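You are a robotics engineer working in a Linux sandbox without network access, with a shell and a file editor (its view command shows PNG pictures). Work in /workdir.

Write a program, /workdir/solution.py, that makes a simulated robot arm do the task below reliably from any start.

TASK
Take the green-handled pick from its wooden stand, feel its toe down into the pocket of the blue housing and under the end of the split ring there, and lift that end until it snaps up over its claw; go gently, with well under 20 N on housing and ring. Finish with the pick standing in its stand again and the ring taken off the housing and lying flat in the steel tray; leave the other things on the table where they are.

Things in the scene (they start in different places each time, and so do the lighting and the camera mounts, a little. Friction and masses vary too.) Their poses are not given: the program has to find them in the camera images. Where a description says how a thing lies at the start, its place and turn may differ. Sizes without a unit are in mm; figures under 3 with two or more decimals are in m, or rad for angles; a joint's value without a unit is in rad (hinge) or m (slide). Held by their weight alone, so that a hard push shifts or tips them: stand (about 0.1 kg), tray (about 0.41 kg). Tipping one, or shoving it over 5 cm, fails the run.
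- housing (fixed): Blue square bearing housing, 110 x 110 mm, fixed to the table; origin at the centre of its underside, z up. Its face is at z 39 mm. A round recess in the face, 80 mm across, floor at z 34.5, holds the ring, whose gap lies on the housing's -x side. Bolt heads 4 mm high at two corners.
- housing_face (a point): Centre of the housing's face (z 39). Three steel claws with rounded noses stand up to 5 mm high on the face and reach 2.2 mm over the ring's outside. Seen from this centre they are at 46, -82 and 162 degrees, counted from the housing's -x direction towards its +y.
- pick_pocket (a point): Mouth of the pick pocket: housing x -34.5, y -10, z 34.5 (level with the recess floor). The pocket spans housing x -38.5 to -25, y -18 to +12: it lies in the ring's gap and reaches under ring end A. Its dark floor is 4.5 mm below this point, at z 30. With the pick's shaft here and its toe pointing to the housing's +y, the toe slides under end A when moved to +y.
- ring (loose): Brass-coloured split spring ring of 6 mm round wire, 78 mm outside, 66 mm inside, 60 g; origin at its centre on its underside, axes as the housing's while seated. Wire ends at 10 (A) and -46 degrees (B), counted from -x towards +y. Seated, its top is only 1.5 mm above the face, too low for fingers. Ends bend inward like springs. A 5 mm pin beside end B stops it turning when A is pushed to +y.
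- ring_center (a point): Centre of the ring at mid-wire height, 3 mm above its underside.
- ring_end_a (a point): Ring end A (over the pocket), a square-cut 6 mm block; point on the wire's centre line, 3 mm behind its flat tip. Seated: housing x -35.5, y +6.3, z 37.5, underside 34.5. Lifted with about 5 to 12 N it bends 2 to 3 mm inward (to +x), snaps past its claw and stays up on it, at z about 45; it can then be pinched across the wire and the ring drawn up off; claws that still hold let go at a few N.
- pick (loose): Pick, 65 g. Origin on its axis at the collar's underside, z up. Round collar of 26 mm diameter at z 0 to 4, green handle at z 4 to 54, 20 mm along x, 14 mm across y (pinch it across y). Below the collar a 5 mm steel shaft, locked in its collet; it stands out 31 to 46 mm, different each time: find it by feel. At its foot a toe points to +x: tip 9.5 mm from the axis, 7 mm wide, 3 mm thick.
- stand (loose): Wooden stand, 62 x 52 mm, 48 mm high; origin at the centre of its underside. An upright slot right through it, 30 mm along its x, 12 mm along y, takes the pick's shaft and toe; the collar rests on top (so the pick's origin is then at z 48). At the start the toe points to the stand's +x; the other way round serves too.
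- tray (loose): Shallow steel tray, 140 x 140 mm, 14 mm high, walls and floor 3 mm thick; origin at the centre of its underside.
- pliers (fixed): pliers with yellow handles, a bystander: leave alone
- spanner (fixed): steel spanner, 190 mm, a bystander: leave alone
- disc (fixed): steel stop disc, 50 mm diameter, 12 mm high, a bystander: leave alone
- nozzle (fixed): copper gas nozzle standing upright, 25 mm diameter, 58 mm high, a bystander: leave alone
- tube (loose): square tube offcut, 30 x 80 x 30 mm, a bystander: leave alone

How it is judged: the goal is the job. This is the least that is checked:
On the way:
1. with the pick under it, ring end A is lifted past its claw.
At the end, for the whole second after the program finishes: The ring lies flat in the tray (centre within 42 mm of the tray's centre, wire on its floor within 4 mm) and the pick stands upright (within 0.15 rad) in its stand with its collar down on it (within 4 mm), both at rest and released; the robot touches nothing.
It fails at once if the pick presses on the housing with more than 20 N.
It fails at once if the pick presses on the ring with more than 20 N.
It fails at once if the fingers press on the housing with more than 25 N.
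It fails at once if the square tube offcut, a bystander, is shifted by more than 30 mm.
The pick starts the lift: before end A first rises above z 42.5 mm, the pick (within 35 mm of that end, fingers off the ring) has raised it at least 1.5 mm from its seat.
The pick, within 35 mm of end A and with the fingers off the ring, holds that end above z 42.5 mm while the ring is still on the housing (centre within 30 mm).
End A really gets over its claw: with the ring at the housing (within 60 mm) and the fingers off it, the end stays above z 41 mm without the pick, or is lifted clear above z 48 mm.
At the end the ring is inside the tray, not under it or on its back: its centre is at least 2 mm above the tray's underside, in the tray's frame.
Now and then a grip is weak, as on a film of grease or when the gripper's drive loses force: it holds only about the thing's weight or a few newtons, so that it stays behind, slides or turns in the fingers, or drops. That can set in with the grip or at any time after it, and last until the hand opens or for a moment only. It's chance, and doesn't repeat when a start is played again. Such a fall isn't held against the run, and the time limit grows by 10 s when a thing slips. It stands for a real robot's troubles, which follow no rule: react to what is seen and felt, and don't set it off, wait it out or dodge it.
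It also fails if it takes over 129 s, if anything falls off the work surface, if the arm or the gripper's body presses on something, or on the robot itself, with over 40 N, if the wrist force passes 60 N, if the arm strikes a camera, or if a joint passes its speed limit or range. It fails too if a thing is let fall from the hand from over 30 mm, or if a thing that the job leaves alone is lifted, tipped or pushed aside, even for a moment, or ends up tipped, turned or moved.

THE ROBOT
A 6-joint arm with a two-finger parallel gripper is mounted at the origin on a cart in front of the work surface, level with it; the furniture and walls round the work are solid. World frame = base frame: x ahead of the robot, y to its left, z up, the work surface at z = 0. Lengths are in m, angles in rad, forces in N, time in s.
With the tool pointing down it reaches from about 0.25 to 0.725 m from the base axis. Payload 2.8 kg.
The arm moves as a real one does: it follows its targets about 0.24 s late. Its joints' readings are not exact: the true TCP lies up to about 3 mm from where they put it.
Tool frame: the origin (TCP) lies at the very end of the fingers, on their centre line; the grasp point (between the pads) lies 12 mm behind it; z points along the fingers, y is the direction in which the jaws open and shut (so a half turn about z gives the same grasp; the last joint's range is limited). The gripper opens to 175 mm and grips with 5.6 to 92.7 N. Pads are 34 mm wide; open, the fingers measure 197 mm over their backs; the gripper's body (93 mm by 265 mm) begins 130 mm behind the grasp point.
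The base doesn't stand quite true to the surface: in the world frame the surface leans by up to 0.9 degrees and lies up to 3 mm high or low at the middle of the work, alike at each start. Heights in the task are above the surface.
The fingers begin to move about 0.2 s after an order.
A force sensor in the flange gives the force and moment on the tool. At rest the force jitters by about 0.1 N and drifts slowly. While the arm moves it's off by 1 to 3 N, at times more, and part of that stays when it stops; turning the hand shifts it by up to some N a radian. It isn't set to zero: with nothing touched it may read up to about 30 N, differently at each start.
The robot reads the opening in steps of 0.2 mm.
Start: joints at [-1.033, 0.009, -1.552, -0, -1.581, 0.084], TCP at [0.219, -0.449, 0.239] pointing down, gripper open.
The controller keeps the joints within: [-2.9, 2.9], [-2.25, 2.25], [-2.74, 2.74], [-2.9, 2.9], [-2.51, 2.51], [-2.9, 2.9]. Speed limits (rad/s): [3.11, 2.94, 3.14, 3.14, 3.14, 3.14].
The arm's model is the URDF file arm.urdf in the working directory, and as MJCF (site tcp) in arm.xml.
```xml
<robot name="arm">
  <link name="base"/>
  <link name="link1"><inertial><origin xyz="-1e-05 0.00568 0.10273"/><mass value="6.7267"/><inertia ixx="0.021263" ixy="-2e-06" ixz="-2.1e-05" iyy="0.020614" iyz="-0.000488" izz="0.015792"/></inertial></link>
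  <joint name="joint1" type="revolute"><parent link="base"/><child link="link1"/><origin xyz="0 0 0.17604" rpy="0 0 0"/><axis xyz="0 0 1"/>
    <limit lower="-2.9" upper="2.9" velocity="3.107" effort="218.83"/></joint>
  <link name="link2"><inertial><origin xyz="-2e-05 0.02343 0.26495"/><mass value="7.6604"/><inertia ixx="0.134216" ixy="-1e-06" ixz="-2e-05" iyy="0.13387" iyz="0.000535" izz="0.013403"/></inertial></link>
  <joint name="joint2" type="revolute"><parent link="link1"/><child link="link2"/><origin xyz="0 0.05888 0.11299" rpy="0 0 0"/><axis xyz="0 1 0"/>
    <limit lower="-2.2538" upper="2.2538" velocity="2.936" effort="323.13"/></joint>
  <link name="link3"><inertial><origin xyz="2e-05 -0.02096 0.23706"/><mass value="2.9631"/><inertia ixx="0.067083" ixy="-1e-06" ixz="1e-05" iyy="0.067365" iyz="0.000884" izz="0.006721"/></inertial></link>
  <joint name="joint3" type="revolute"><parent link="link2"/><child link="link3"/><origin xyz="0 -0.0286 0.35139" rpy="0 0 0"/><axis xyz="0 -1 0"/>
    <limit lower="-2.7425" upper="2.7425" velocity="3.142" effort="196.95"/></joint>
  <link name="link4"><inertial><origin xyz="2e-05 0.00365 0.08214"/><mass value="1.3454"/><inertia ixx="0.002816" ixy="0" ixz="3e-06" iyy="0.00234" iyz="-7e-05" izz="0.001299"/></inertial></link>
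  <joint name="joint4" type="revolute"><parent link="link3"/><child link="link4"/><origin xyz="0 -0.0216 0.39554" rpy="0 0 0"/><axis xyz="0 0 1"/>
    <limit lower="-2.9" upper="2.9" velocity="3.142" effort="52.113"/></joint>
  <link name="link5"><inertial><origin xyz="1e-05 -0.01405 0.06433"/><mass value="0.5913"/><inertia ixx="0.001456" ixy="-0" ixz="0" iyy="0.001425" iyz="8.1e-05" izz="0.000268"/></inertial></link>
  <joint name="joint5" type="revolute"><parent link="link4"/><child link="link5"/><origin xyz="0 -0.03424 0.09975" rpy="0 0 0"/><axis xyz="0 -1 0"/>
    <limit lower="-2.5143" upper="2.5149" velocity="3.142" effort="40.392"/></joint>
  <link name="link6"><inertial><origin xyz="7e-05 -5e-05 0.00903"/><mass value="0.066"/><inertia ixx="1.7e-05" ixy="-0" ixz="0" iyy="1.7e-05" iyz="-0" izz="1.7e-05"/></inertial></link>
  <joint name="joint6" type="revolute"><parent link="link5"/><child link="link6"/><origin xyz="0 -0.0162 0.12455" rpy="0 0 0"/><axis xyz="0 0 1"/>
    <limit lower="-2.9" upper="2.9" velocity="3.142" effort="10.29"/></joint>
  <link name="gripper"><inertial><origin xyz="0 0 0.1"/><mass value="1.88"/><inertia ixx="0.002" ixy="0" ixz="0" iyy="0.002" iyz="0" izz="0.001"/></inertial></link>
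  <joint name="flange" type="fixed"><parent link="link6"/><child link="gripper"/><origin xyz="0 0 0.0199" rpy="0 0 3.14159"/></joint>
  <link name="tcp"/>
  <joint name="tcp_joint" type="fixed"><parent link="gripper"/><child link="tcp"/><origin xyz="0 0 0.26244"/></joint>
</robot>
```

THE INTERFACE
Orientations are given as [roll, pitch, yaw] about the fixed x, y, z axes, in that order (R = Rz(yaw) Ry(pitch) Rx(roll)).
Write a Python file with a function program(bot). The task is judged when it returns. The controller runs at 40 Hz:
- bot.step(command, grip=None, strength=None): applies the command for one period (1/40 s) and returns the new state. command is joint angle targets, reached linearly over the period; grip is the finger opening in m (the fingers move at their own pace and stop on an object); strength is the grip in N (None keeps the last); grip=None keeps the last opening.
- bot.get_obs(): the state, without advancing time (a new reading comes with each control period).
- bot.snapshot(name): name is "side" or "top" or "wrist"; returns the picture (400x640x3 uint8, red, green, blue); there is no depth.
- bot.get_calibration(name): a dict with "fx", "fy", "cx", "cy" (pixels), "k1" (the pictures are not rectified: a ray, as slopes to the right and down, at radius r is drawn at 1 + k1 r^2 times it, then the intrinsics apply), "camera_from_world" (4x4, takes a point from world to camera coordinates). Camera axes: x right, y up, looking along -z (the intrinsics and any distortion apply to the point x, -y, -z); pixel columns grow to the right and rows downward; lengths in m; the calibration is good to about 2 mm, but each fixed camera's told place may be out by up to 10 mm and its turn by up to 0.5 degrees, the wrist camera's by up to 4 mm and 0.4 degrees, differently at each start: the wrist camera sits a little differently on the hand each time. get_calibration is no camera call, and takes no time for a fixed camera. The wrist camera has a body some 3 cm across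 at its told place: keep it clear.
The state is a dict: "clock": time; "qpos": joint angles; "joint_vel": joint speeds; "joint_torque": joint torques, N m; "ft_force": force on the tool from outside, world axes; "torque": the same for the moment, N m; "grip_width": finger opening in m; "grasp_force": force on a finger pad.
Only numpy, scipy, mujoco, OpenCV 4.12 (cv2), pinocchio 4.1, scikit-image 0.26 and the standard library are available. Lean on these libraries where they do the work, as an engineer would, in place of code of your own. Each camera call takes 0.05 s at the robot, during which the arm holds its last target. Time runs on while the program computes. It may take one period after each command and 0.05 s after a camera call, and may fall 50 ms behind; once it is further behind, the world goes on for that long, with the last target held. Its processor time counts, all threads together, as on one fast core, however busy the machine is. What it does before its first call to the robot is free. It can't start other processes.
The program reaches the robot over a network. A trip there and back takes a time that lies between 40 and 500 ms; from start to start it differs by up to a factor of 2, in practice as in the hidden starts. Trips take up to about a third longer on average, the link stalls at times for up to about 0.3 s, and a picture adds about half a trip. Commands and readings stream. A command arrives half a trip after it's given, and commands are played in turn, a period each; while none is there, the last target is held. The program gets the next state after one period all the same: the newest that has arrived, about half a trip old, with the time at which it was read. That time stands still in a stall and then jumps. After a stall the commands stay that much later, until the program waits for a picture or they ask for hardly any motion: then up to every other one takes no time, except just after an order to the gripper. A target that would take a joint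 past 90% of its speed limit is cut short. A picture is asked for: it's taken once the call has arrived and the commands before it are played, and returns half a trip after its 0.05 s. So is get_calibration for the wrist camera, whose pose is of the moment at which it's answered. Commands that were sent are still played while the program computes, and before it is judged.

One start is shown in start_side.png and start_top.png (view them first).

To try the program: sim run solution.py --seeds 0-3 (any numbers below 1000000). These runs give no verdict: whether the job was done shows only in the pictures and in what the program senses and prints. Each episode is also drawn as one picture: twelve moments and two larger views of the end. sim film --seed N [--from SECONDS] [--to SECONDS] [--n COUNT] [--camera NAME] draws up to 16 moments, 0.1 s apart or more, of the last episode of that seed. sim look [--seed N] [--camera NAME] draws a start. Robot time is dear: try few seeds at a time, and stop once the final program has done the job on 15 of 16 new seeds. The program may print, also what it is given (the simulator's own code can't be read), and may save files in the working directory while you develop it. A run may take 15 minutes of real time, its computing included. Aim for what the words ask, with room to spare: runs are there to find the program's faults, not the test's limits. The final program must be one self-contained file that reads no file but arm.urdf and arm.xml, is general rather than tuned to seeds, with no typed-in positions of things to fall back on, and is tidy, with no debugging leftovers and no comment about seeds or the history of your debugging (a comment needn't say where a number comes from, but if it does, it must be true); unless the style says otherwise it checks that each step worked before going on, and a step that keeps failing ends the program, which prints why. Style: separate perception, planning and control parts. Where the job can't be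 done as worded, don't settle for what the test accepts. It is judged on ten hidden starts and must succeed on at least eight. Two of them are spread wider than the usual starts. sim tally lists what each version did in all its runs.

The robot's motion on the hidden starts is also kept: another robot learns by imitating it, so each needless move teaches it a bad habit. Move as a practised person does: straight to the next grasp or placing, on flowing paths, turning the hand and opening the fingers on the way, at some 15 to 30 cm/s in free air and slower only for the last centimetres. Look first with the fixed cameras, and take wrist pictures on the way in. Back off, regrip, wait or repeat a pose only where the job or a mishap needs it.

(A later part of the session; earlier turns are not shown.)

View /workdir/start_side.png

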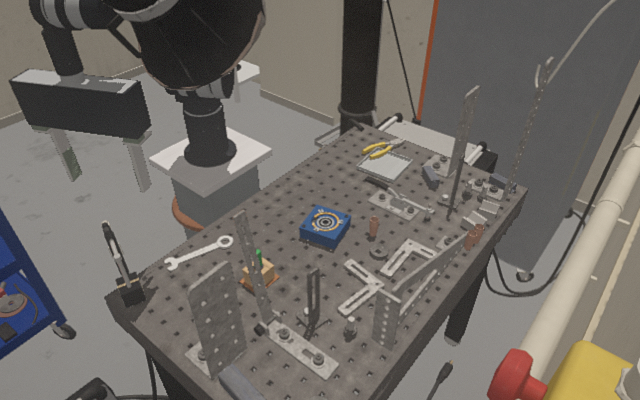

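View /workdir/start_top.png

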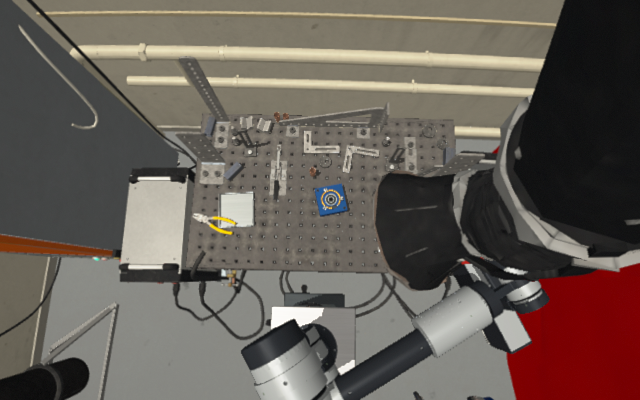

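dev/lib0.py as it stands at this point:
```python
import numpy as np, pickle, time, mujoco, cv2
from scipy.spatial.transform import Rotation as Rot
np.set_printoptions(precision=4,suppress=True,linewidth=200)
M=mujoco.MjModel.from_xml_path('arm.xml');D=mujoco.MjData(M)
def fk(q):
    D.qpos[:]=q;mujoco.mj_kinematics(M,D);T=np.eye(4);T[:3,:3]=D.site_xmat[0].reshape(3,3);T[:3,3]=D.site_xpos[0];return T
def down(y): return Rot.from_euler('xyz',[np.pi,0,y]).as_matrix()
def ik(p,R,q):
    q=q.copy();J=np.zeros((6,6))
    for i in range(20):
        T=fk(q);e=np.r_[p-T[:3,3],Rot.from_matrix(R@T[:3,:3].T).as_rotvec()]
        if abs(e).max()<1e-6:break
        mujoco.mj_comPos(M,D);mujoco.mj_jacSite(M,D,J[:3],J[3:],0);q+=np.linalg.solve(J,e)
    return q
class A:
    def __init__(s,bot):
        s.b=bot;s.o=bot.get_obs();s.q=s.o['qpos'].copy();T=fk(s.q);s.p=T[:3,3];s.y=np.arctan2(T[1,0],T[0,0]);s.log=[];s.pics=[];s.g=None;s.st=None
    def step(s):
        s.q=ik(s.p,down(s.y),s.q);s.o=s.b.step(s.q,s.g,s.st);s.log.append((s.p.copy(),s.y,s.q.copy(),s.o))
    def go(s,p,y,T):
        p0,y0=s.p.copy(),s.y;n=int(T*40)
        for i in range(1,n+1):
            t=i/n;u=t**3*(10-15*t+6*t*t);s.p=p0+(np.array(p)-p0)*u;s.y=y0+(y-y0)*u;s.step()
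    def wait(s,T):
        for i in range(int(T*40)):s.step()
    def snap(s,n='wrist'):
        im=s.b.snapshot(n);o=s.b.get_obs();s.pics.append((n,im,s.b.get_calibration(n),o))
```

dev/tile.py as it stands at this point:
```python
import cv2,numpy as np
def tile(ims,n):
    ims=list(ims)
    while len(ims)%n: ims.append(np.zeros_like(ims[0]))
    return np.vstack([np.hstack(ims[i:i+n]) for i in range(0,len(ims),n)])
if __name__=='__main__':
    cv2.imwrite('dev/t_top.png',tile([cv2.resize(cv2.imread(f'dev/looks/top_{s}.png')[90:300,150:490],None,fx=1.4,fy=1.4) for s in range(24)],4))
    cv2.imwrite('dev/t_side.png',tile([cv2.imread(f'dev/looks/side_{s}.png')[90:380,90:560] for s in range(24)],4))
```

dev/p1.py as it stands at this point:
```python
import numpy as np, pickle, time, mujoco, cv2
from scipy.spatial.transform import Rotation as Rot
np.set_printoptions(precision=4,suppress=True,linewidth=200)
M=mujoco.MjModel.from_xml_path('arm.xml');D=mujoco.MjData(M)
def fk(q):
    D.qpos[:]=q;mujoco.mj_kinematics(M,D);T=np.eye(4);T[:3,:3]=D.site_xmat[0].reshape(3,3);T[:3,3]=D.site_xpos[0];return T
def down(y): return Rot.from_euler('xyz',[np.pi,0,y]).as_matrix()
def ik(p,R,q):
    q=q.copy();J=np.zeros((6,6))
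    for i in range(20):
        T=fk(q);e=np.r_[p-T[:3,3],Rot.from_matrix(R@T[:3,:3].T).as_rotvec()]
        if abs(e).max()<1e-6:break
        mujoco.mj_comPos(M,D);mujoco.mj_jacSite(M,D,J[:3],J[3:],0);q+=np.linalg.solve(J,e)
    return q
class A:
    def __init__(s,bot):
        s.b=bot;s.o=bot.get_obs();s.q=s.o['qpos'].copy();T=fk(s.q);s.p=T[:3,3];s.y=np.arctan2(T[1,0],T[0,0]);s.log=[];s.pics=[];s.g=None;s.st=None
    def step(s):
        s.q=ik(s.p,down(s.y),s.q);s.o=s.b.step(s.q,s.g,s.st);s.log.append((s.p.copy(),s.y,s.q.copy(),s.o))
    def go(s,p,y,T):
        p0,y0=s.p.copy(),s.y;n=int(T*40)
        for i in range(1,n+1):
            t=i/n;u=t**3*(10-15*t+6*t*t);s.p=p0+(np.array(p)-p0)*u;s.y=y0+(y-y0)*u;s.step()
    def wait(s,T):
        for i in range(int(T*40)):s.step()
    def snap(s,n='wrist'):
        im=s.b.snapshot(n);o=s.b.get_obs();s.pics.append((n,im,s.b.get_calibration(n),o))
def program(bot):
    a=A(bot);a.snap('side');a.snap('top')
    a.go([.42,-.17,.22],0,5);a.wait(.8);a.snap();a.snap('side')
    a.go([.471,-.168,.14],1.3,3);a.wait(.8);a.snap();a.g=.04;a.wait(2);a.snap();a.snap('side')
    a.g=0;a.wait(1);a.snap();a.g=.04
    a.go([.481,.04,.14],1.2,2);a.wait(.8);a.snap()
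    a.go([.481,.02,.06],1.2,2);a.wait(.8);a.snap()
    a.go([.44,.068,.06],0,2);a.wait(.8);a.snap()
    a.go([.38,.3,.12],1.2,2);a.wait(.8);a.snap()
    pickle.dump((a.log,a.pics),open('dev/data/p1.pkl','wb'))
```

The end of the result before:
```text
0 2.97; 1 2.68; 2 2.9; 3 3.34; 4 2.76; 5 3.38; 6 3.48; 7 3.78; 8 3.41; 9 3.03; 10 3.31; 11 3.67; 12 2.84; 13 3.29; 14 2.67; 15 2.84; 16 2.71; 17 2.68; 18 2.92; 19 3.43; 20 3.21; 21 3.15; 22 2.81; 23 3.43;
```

```bash
cd /workdir; cat > dev/core.py <<'E'
import cv2, numpy as np, itertools
from scipy.ndimage import map_coordinates, gaussian_filter1d
from scipy.optimize import least_squares
from scipy.spatial.transform import Rotation
MM=1e-3
def pose(xyz=(0,0,0), yaw=0.0, rotvec=None):
    T=np.eye(4);T[:3,3]=xyz
    T[:3,:3]=Rotation.from_rotvec((0,0,yaw) if rotvec is None else rotvec).as_matrix();return T
def apply(T,p): return np.asarray(p)@T[:3,:3].T+T[:3,3]
def box(x,y,z): return np.array(list(itertools.product(x,y,z)),float)*MM
class View:
    def __init__(s,image,calib,cam=None):
        s.rgb=image.astype(np.float32);s.calib=calib
        s.T=np.asarray(calib['camera_from_world']) if cam is None else np.linalg.inv(cam)
        s.f=np.array([calib['fx'],calib['fy']]);s.c=np.array([calib['cx'],calib['cy']]);s.k1=calib['k1']
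    def project(s,p):
        p=apply(s.T,p);u=p[...,:2]*(1,-1)/np.maximum(-p[...,2:],1e-3)
        return s.c+s.f*u*(1+s.k1*np.minimum((u*u).sum(-1,keepdims=True),4))
def sample(ch,uv): return map_coordinates(ch,[uv[...,1],uv[...,0]],order=1,mode='nearest')
def outline(view,parts,hidden=(),spacing=2.0):
    hulls=[];px=[view.project(p).astype(np.float32) for p in list(parts)+list(hidden)]
    hulls=[cv2.convexHull(p,returnPoints=False)[:,0] for p in px]
    out=[];N=[];off=0
    for k,part in enumerate(parts):
        h=hulls[k];c=px[k].mean(0)
        for i,j in zip(h,np.roll(h,-1)):
            d=px[k][j]-px[k][i];L=np.hypot(*d)
            if L<4:continue
            n=np.array([d[1],-d[0]])/L
            if n@(px[k][i]-c)<0:n=-n
            for t in np.linspace(1.5/L,1-1.5/L,int(L/spacing)):
                u=px[k][i]+t*d
                if any(cv2.pointPolygonTest(px[m][hulls[m]],(float(u[0]),float(u[1])),True)>-2 for m in range(len(px)) if m!=k):continue
                out.append((i+off,j+off,t));N.append(n)
        off+=len(part)
    out=np.array(out);return out[:,0].astype(int),out[:,1].astype(int),out[:,2:],np.array(N)
def edges(ch,uv,n,reach):
    s=np.arange(-reach-2,reach+2.01,.25)
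    prof=sample(ch,uv[:,None]+s[None,:,None]*n[:,None])
    g=-gaussian_filter1d(prof,3,axis=1,order=1)*4
    k=g[:,8:-8].argmax(1)+8;r=np.arange(len(k));a,b,c=g[r,k-1],g[r,k],g[r,k+1]
    d=s[k]+.125*(a-c)/np.minimum(a-2*b+c,-1e-9)
    return np.clip(d,-reach,reach),b*((b>=a)&(b>=c))
E
cat > dev/padcal.py <<'E'
from core import *
from lib0 import fk
import pickle
def pads(w,g):
    hw,t,L,z0=g
    return [box((-hw,hw),(s*w/2,s*(w/2+t)),(z0,-L)) for s in(-1,1)]
obs=[];X=[]
g=np.array([17,3,50,0.])
sig=np.array([.003]*3+[.004]*3)
D=[pickle.load(open(f'dev/starts/s{s}.pkl','rb')) for s in range(24)]
C=np.mean([np.linalg.inv(fk(d['obs']['qpos']))@np.linalg.inv(d['wrist'][1]['camera_from_world']) for d in D],0);print(C)
X=np.zeros((24,6))
for reach in(7,3,2,2):
    obs=[]
    for d,x in zip(D,X):
        v=View(*d['wrist'],C@pose(x[:3],rotvec=x[3:]));f=v.rgb;ch=(f[...,1]-(f[...,0]+f[...,2])/2)/(f.mean(2)+10)
        P=pads(175,g);i,j,t,n=outline(v,P);V=np.vstack(P);uv=v.project(V[i]*(1-t)+V[j]*t)
        dd,b=edges(ch,uv,n,reach);ok=(b>.015)&(uv[:,1]<262)
        obs.append((v,i[ok],j[ok],t[ok],n[ok],(uv+dd[:,None]*n)[ok]))
    def res(z):
        g=z[:4];V=np.vstack(pads(175,g));r=[]
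        for (v,i,j,t,n,m),x in zip(obs,z[4:].reshape(-1,6)):
            v.T=np.linalg.inv(C@pose(x[:3],rotvec=x[3:]));r+=[((v.project(V[i]*(1-t)+V[j]*t)-m)*n).sum(1)/.6,x/sig]
        return np.concatenate(r+[[(g[3])*100]])
    s=least_squares(res,np.r_[g,X.ravel()],x_scale=np.r_[np.ones(4),np.tile(sig,24)],loss='soft_l1');g=s.x[:4];X=s.x[4:].reshape(-1,6);print(g,np.std(s.fun)*.6)
print((X*1000).round(1));print(X.mean(0)*1000,X.std(0)*1000)
E
python dev/padcal.py
```

```text
[[ 0.0014  0.9829  0.1843  0.067 ]
 [ 1.     -0.0012 -0.0009  0.0047]
 [-0.0007  0.1843 -0.9829 -0.245 ]
 [ 0.      0.      0.      1.    ]]
[15.9162  1.1494 50.5876 -0.0007] 0.9232976458498274
[16.0509  0.6633 55.0641 -0.0007] 0.3303286864789479
[16.0394  0.7077 57.0055 -0.0007] 0.3005215963237039
[16.1573  0.295  59.4697 -0.0007] 0.28800001996120594
[[-1.4  1.1 -6.   2.5 -1.  -5.5]
 [ 1.5  0.3 -5.3  2.4 -2.6 -3. ]
 [-1.6  1.5 -4.4  1.7  0.1  1.7]
 [-0.7 -0.8 -7.2  1.3 -1.3 -2.6]
 [-0.6 -2.5 -2.8  1.5  0.  -5. ]
 [-1.9 -4.  -4.3 -0.4 -0.5  1.3]
 [-1.7 -0.1 -8.5  1.3 -1.  -4.3]
 [ 0.7 -0.1 -7.1  0.4  0.9 -6.1]
 [ 0.7 -0.1 -5.8  2.3  1.4  2.6]
 [-2.3 -0.7 -6.5 -0.9  0.1 -0.8]
 [ 1.7  0.4 -2.2  1.8 -1.4 -3.8]
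 [-2.3  0.7 -2.5  4.4  0.5  1.9]
 [-0.  -1.6 -8.1  1.1 -0.7 -1. ]
 [-2.7 -0.7 -6.6 -0.1  1.9  1.2]
 [-1.6  0.6 -5.3  0.4 -1.4 -1.7]
 [ 3.1 -1.4 -7.4  4.9 -0.2 -1.7]
 [-0.2  1.5 -7.1  1.6  0.1  1. ]
 [ 0.4 -2.4 -7.5 -0.1  1.1  2.5]
 [-1.1  1.6 -7.5  1.8  0.4  2.2]
 [ 1.2  0.  -4.5 -2.3 -0.4  4.2]
 [-1.1 -1.3 -6.7  4.2 -2.2 -4.3]
 [-0.8 -2.2 -6.3  0.8  1.8 -1. ]
 [-1.6  0.1 -4.2 -0.9 -0.6 -3.3]
 [-1.2  0.3 -7.7  4.3 -0.2  1. ]]
[-0.5591 -0.415  -5.9062  1.4073 -0.2089 -1.0273] [1.4323 1.3893 1.741  1.768  1.1319 2.8848]
```

```bash
cd /workdir; sed -i 's/\[\[(g\[3\])\*100\]\]/[[(g[1]-3)*100]]/; s/(7,3,2,2)/(7,4,2,2,2)/' dev/padcal.py; python dev/padcal.py | tail -31; python -c "
import pickle,cv2,numpy as np
from dev.tile import tile
l,p=pickle.load(open('dev/data/p1.pkl','rb'))
def z(i,u,v,r=80): return cv2.resize(p[i][1][v-r:v+r,u-r:u+r,::-1],(900,900),interpolation=cv2.INTER_CUBIC)
cv2.imwrite('dev/v.png',tile([z(7,320,240,45),z(8,315,240,45)],2))"
```

View /workdir/dev/v.png

```text
 [ 0.      0.      0.      1.    ]]
[15.3915  2.9998 52.557  -5.9511] 0.9187925136950185
[15.4026  3.0017 56.6627 -5.9505] 0.32577566763900484
[15.4097  3.     58.0721 -5.9455] 0.2495068580945655
[15.4106  2.9999 59.121  -5.9528] 0.2532585130572021
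[15.4094  3.     60.5496 -5.9456] 0.24838332583995917
[[-1.3  1.   0.   1.3 -0.7 -5.1]
 [ 1.6  0.1  0.6  1.4 -2.3 -2.3]
 [-1.6  1.3  1.6  1.3 -0.2  2.1]
 [-0.7 -0.9 -1.1  0.3 -1.3 -2.5]
 [-0.8 -2.7  3.1  0.6 -0.8 -4.6]
 [-1.8 -4.5  1.8 -0.1  0.1  1.5]
 [-1.7 -0.4 -2.5  1.  -1.  -4. ]
 [ 0.3 -0.3 -1.3 -0.5 -0.6 -5.1]
 [ 0.4 -0.1 -0.   0.9  0.4  3.6]
 [-2.2 -1.  -0.5 -1.5  0.3 -1. ]
 [ 0.9  0.3  3.7  0.9 -4.1 -2.2]
 [-2.4  1.   3.4  1.8  0.4  2.2]
 [-0.1 -1.8 -2.2  0.2 -0.9 -0.5]
 [-3.1 -0.7 -0.7 -1.5  0.6  2.1]
 [-1.3  0.6  0.5 -1.1 -0.3 -2.2]
 [ 2.9 -1.4 -1.5  3.1 -1.  -0.6]
 [-0.1  1.2 -1.2  1.2  0.4  1.4]
 [ 0.6 -2.9 -1.5  0.2  1.9  3.2]
 [-0.9  1.7 -1.6  0.1  1.1  2.1]
 [ 1.3 -0.   1.3 -3.3  0.1  4.5]
 [-1.  -1.3 -0.8  2.5 -1.8 -4.1]
 [-0.7 -2.4 -0.3 -0.2  2.  -0.5]
 [-1.2 -0.1  1.7 -1.3  0.5 -3.3]
 [-1.3  0.4 -1.8  2.2 -0.5  1.4]]
[-0.5997 -0.5427  0.02    0.3973 -0.3236 -0.5705] [1.3521 1.4797 1.7506 1.4289 1.2745 2.8767]
```

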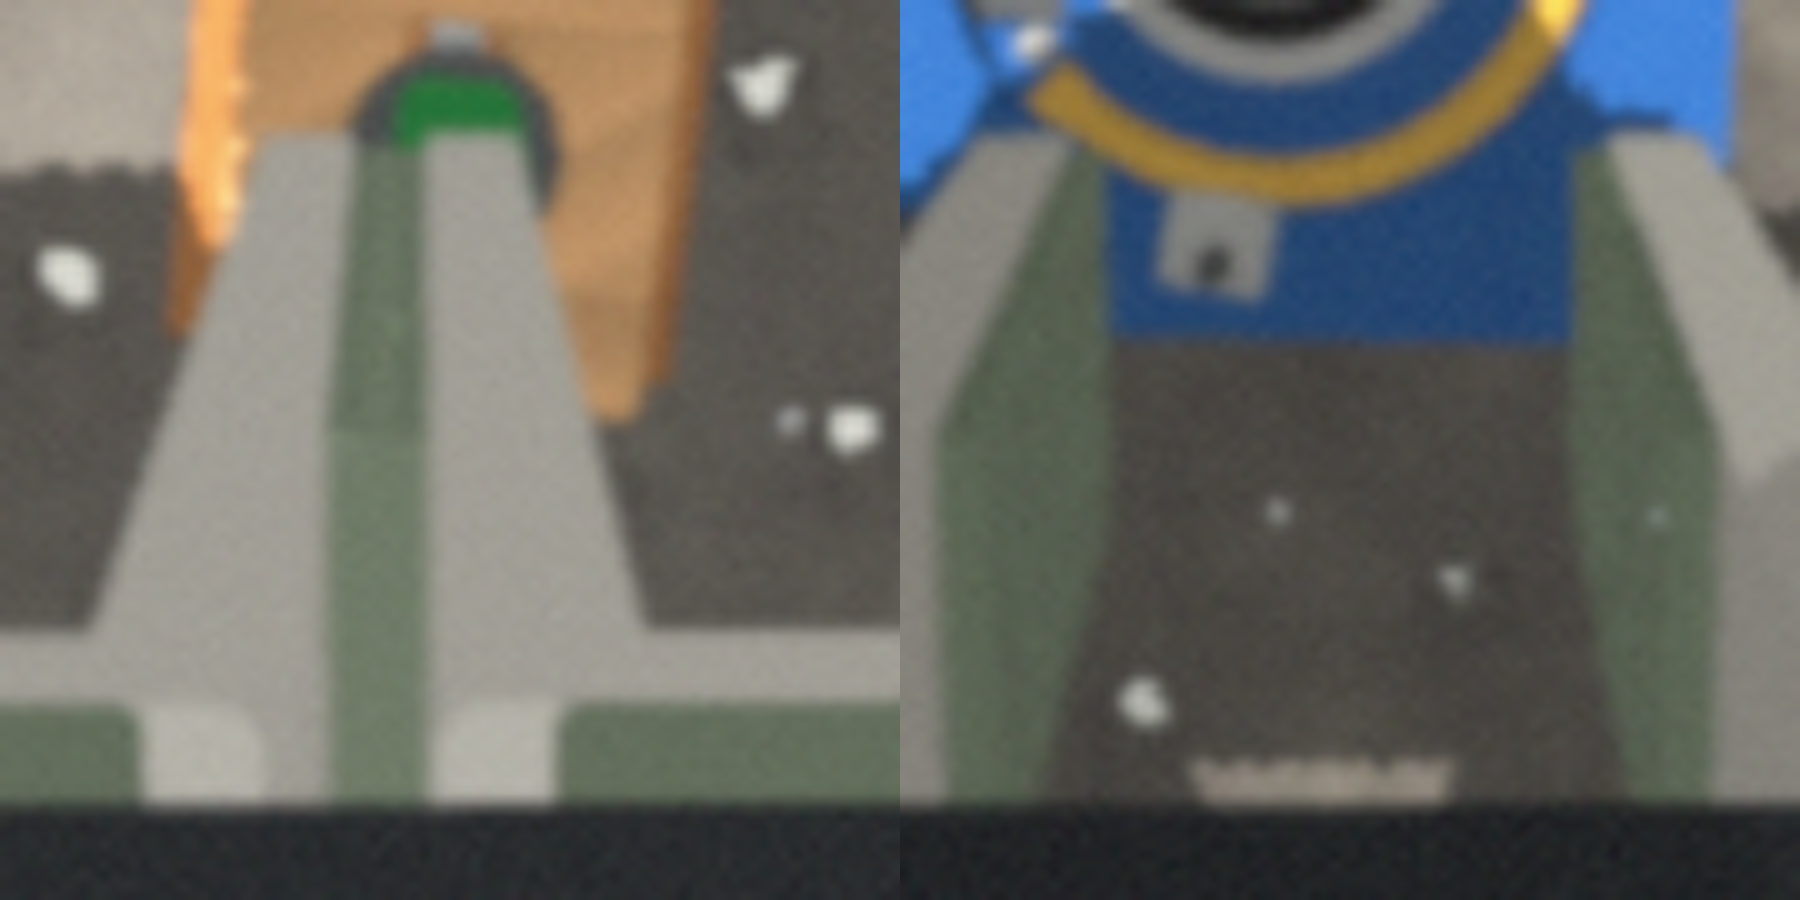

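```bash
cd /workdir; sed -i 's/g=np.array(\[17,3,50,0.\])/g=np.array([15.4,3,68,-5.])/' dev/padcal.py; cat >> dev/padcal.py <<'E'
v,i,j,t,n,m=obs[0];im=cv2.resize(v.rgb[195:285,140:500,::-1].astype(np.uint8),None,fx=5,fy=5,interpolation=cv2.INTER_CUBIC)
for p in m: cv2.circle(im,tuple(((p+.5-(140,195))*5).astype(int)),2,(0,0,255),-1)
for p in v.project(np.vstack(pads(175,g))): cv2.circle(im,tuple(((p+.5-(140,195))*5).astype(int)),3,(255,0,0),-1)
cv2.imwrite('dev/v.png',im)
E
python dev/padcal.py | tail -30
```

View /workdir/dev/v.png

```text
[15.4018  2.9996 73.2152 -5.9962] 0.7270068672053017
[15.4111  2.9996 76.8397 -5.909 ] 0.35246741326598363
[15.4172  2.9997 79.4399 -5.9069] 0.261763516941349
[15.4153  2.9997 81.5415 -5.8994] 0.23591099883751432
[15.4159  2.9995 82.953  -5.8824] 0.24001622711626291
[[-1.9  0.6  0.1  2.9 -2.8 -4.5]
 [ 2.1  0.1  0.4  1.9 -0.6 -2.6]
 [-0.3  1.3  1.5  1.4  4.4  1.4]
 [-0.3 -1.2 -1.   1.3 -0.1 -2.7]
 [ 0.2 -3.   3.   1.9  2.6 -5.5]
 [-1.1 -4.3  1.3 -0.4  2.7  1.7]
 [-1.7 -0.4 -2.7  1.5 -1.1 -3.7]
 [ 1.1 -0.9 -0.5  1.5  2.2 -5.7]
 [ 1.4 -0.1 -0.3  0.8  3.9  2.8]
 [-1.9 -0.7 -0.8 -2.5  1.5 -1.4]
 [ 1.8  0.1  3.7  1.4 -1.  -2.7]
 [-2.5  0.7  3.3  3.1 -0.   2.9]
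 [-0.2 -1.9 -2.6  0.9 -1.  -0.1]
 [-1.7 -0.3 -0.9 -3.1  5.5  0.5]
 [-1.1  0.8  0.2 -1.5  0.3 -2.1]
 [ 2.7 -2.1 -1.7  6.3 -1.2  0.2]
 [ 0.5  1.  -1.1  2.2  2.5  0.6]
 [ 0.5 -3.5 -1.6  3.   1.5  2.4]
 [-0.9  1.3 -1.4  1.6  1.2  2.1]
 [ 0.9 -0.   1.1 -3.3 -1.4  5.7]
 [-0.7 -2.  -0.7  5.7 -0.7 -4.4]
 [-2.5 -2.5  0.2  0.2 -4.   1.8]
 [ 0.   0.2  1.8 -2.8  4.6 -4.9]
 [-0.4 -0.1 -2.   4.4  2.8  0.9]]
[-0.2505 -0.712  -0.0293  1.1851  0.9124 -0.7157] [1.4053 1.5162 1.721  2.481  2.3813 3.0512]
```

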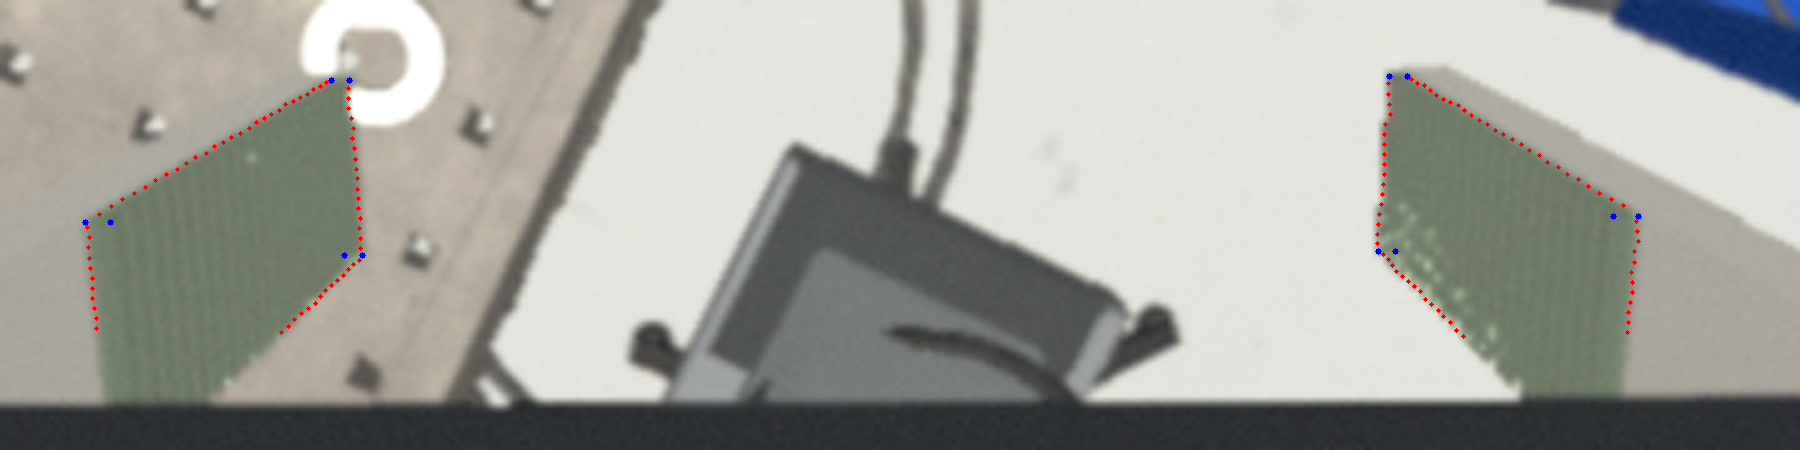

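```bash
cd /workdir; cat > dev/rect.py <<'E'
from core import *
from tile import tile
import pickle
xs=np.arange(.78,.24,-.004);ys=np.arange(.52,-.52,-.004)
G=np.stack(np.broadcast_arrays(xs[:,None],ys[None],.008),-1)
o=[]
for s in [0,1,6,10,11,14,17,20,22,23,15,7]:
    d=pickle.load(open(f'dev/starts/s{s}.pkl','rb'))
    for n in ['top','side','wrist']:
        v=View(*d[n]);uv=v.project(G).astype(np.float32);o.append(cv2.remap(d[n][0][...,::-1],uv,None,cv2.INTER_LINEAR))
cv2.imwrite('dev/v.png',cv2.resize(tile(o,6),None,fx=1.25,fy=1.25))
E
python dev/rect.py
```

View /workdir/dev/v.png

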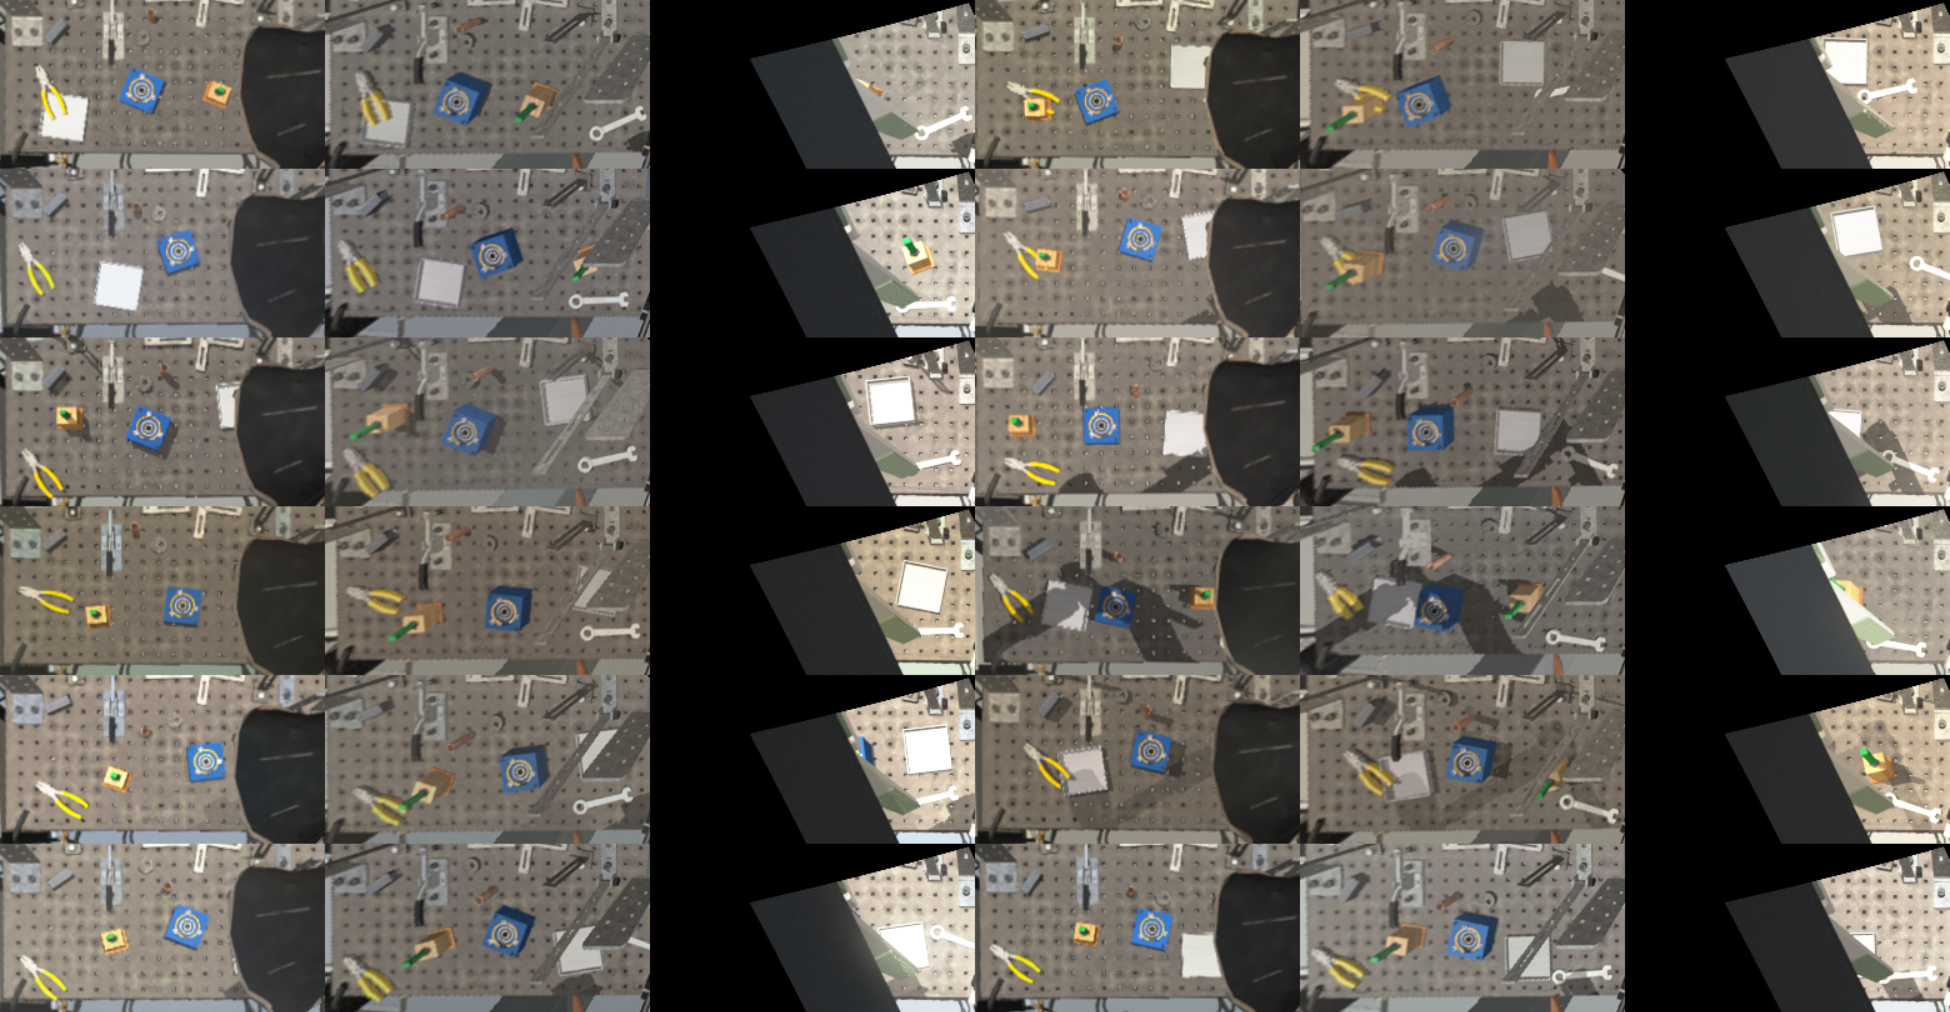

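```bash
cd /workdir; cat > dev/standcal.py <<'E'
from core import *
import pickle
from tile import tile
l,p=pickle.load(open('dev/data/p1.pkl','rb'))
g=np.array([.471,-.168,0,1.25,36,32,6,31,26])
def parts(g):
    T=pose(g[:3],g[3]);return [apply(T,box((-g[4],g[4]),(-g[5],g[5]),(0,g[6]))),apply(T,box((-g[7],g[7]),(-g[8],g[8]),(0,48)))]
ims=[]
for k in (2,4,10):
    v=View(p[k][1],p[k][2]);im=cv2.resize(p[k][1][...,::-1],None,fx=8,fy=8,interpolation=cv2.INTER_CUBIC)
    f=v.rgb;ch=(f[...,0]-f[...,2])/(f.mean(2)+10)
    x=g.copy()
    for reach in (6,3,2,2):
        P=parts(x);i,j,t,n=outline(v,P);V=np.vstack(P);uv=v.project(V[i]*(1-t)+V[j]*t);dd,b=edges(ch,uv,n,reach);ok=b>.03;m=uv+dd[:,None]*n
        def res(x):
            V=np.vstack(parts(x));return np.r_[((v.project(V[i]*(1-t)+V[j]*t)-m)*n).sum(1)[ok]/.5,(x-g)/[1,1,.002,1,10,10,3,.1,.1]]
        x=least_squares(res,x,x_scale=[.001]*3+[.01]+[1]*5,loss='cauchy').x
    print(x.round(4))
    for q in m[ok]: cv2.circle(im,tuple(((q+.5)*8).astype(int)),2,(0,0,255),-1)
    for q in v.project(np.vstack(parts(x))): cv2.circle(im,tuple(((q+.5)*8).astype(int)),3,(255,0,0),-1)
    c=(v.project(x[:3]+[0,0,.03])*8).astype(int);c[0]=min(c[0],5120-480);ims.append(im[c[1]-400:c[1]+400,c[0]-480:c[0]+480])
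cv2.imwrite('dev/v.png',tile(ims,2))
E
python dev/standcal.py
```

View /workdir/dev/v.png

```text
[ 0.4806 -0.165   0.      1.1961 36.064  32.0008  6.0005 31.     26.    ]
[ 0.4733 -0.1761  0.      1.2013 40.2666 31.906   6.0001 31.0004 26.    ]
[ 4.72800e-01 -1.78000e-01 -6.00000e-04  1.19650e+00  3.87163e+01
  3.43288e+01  3.30390e+00  3.09425e+01  2.60402e+01]
```

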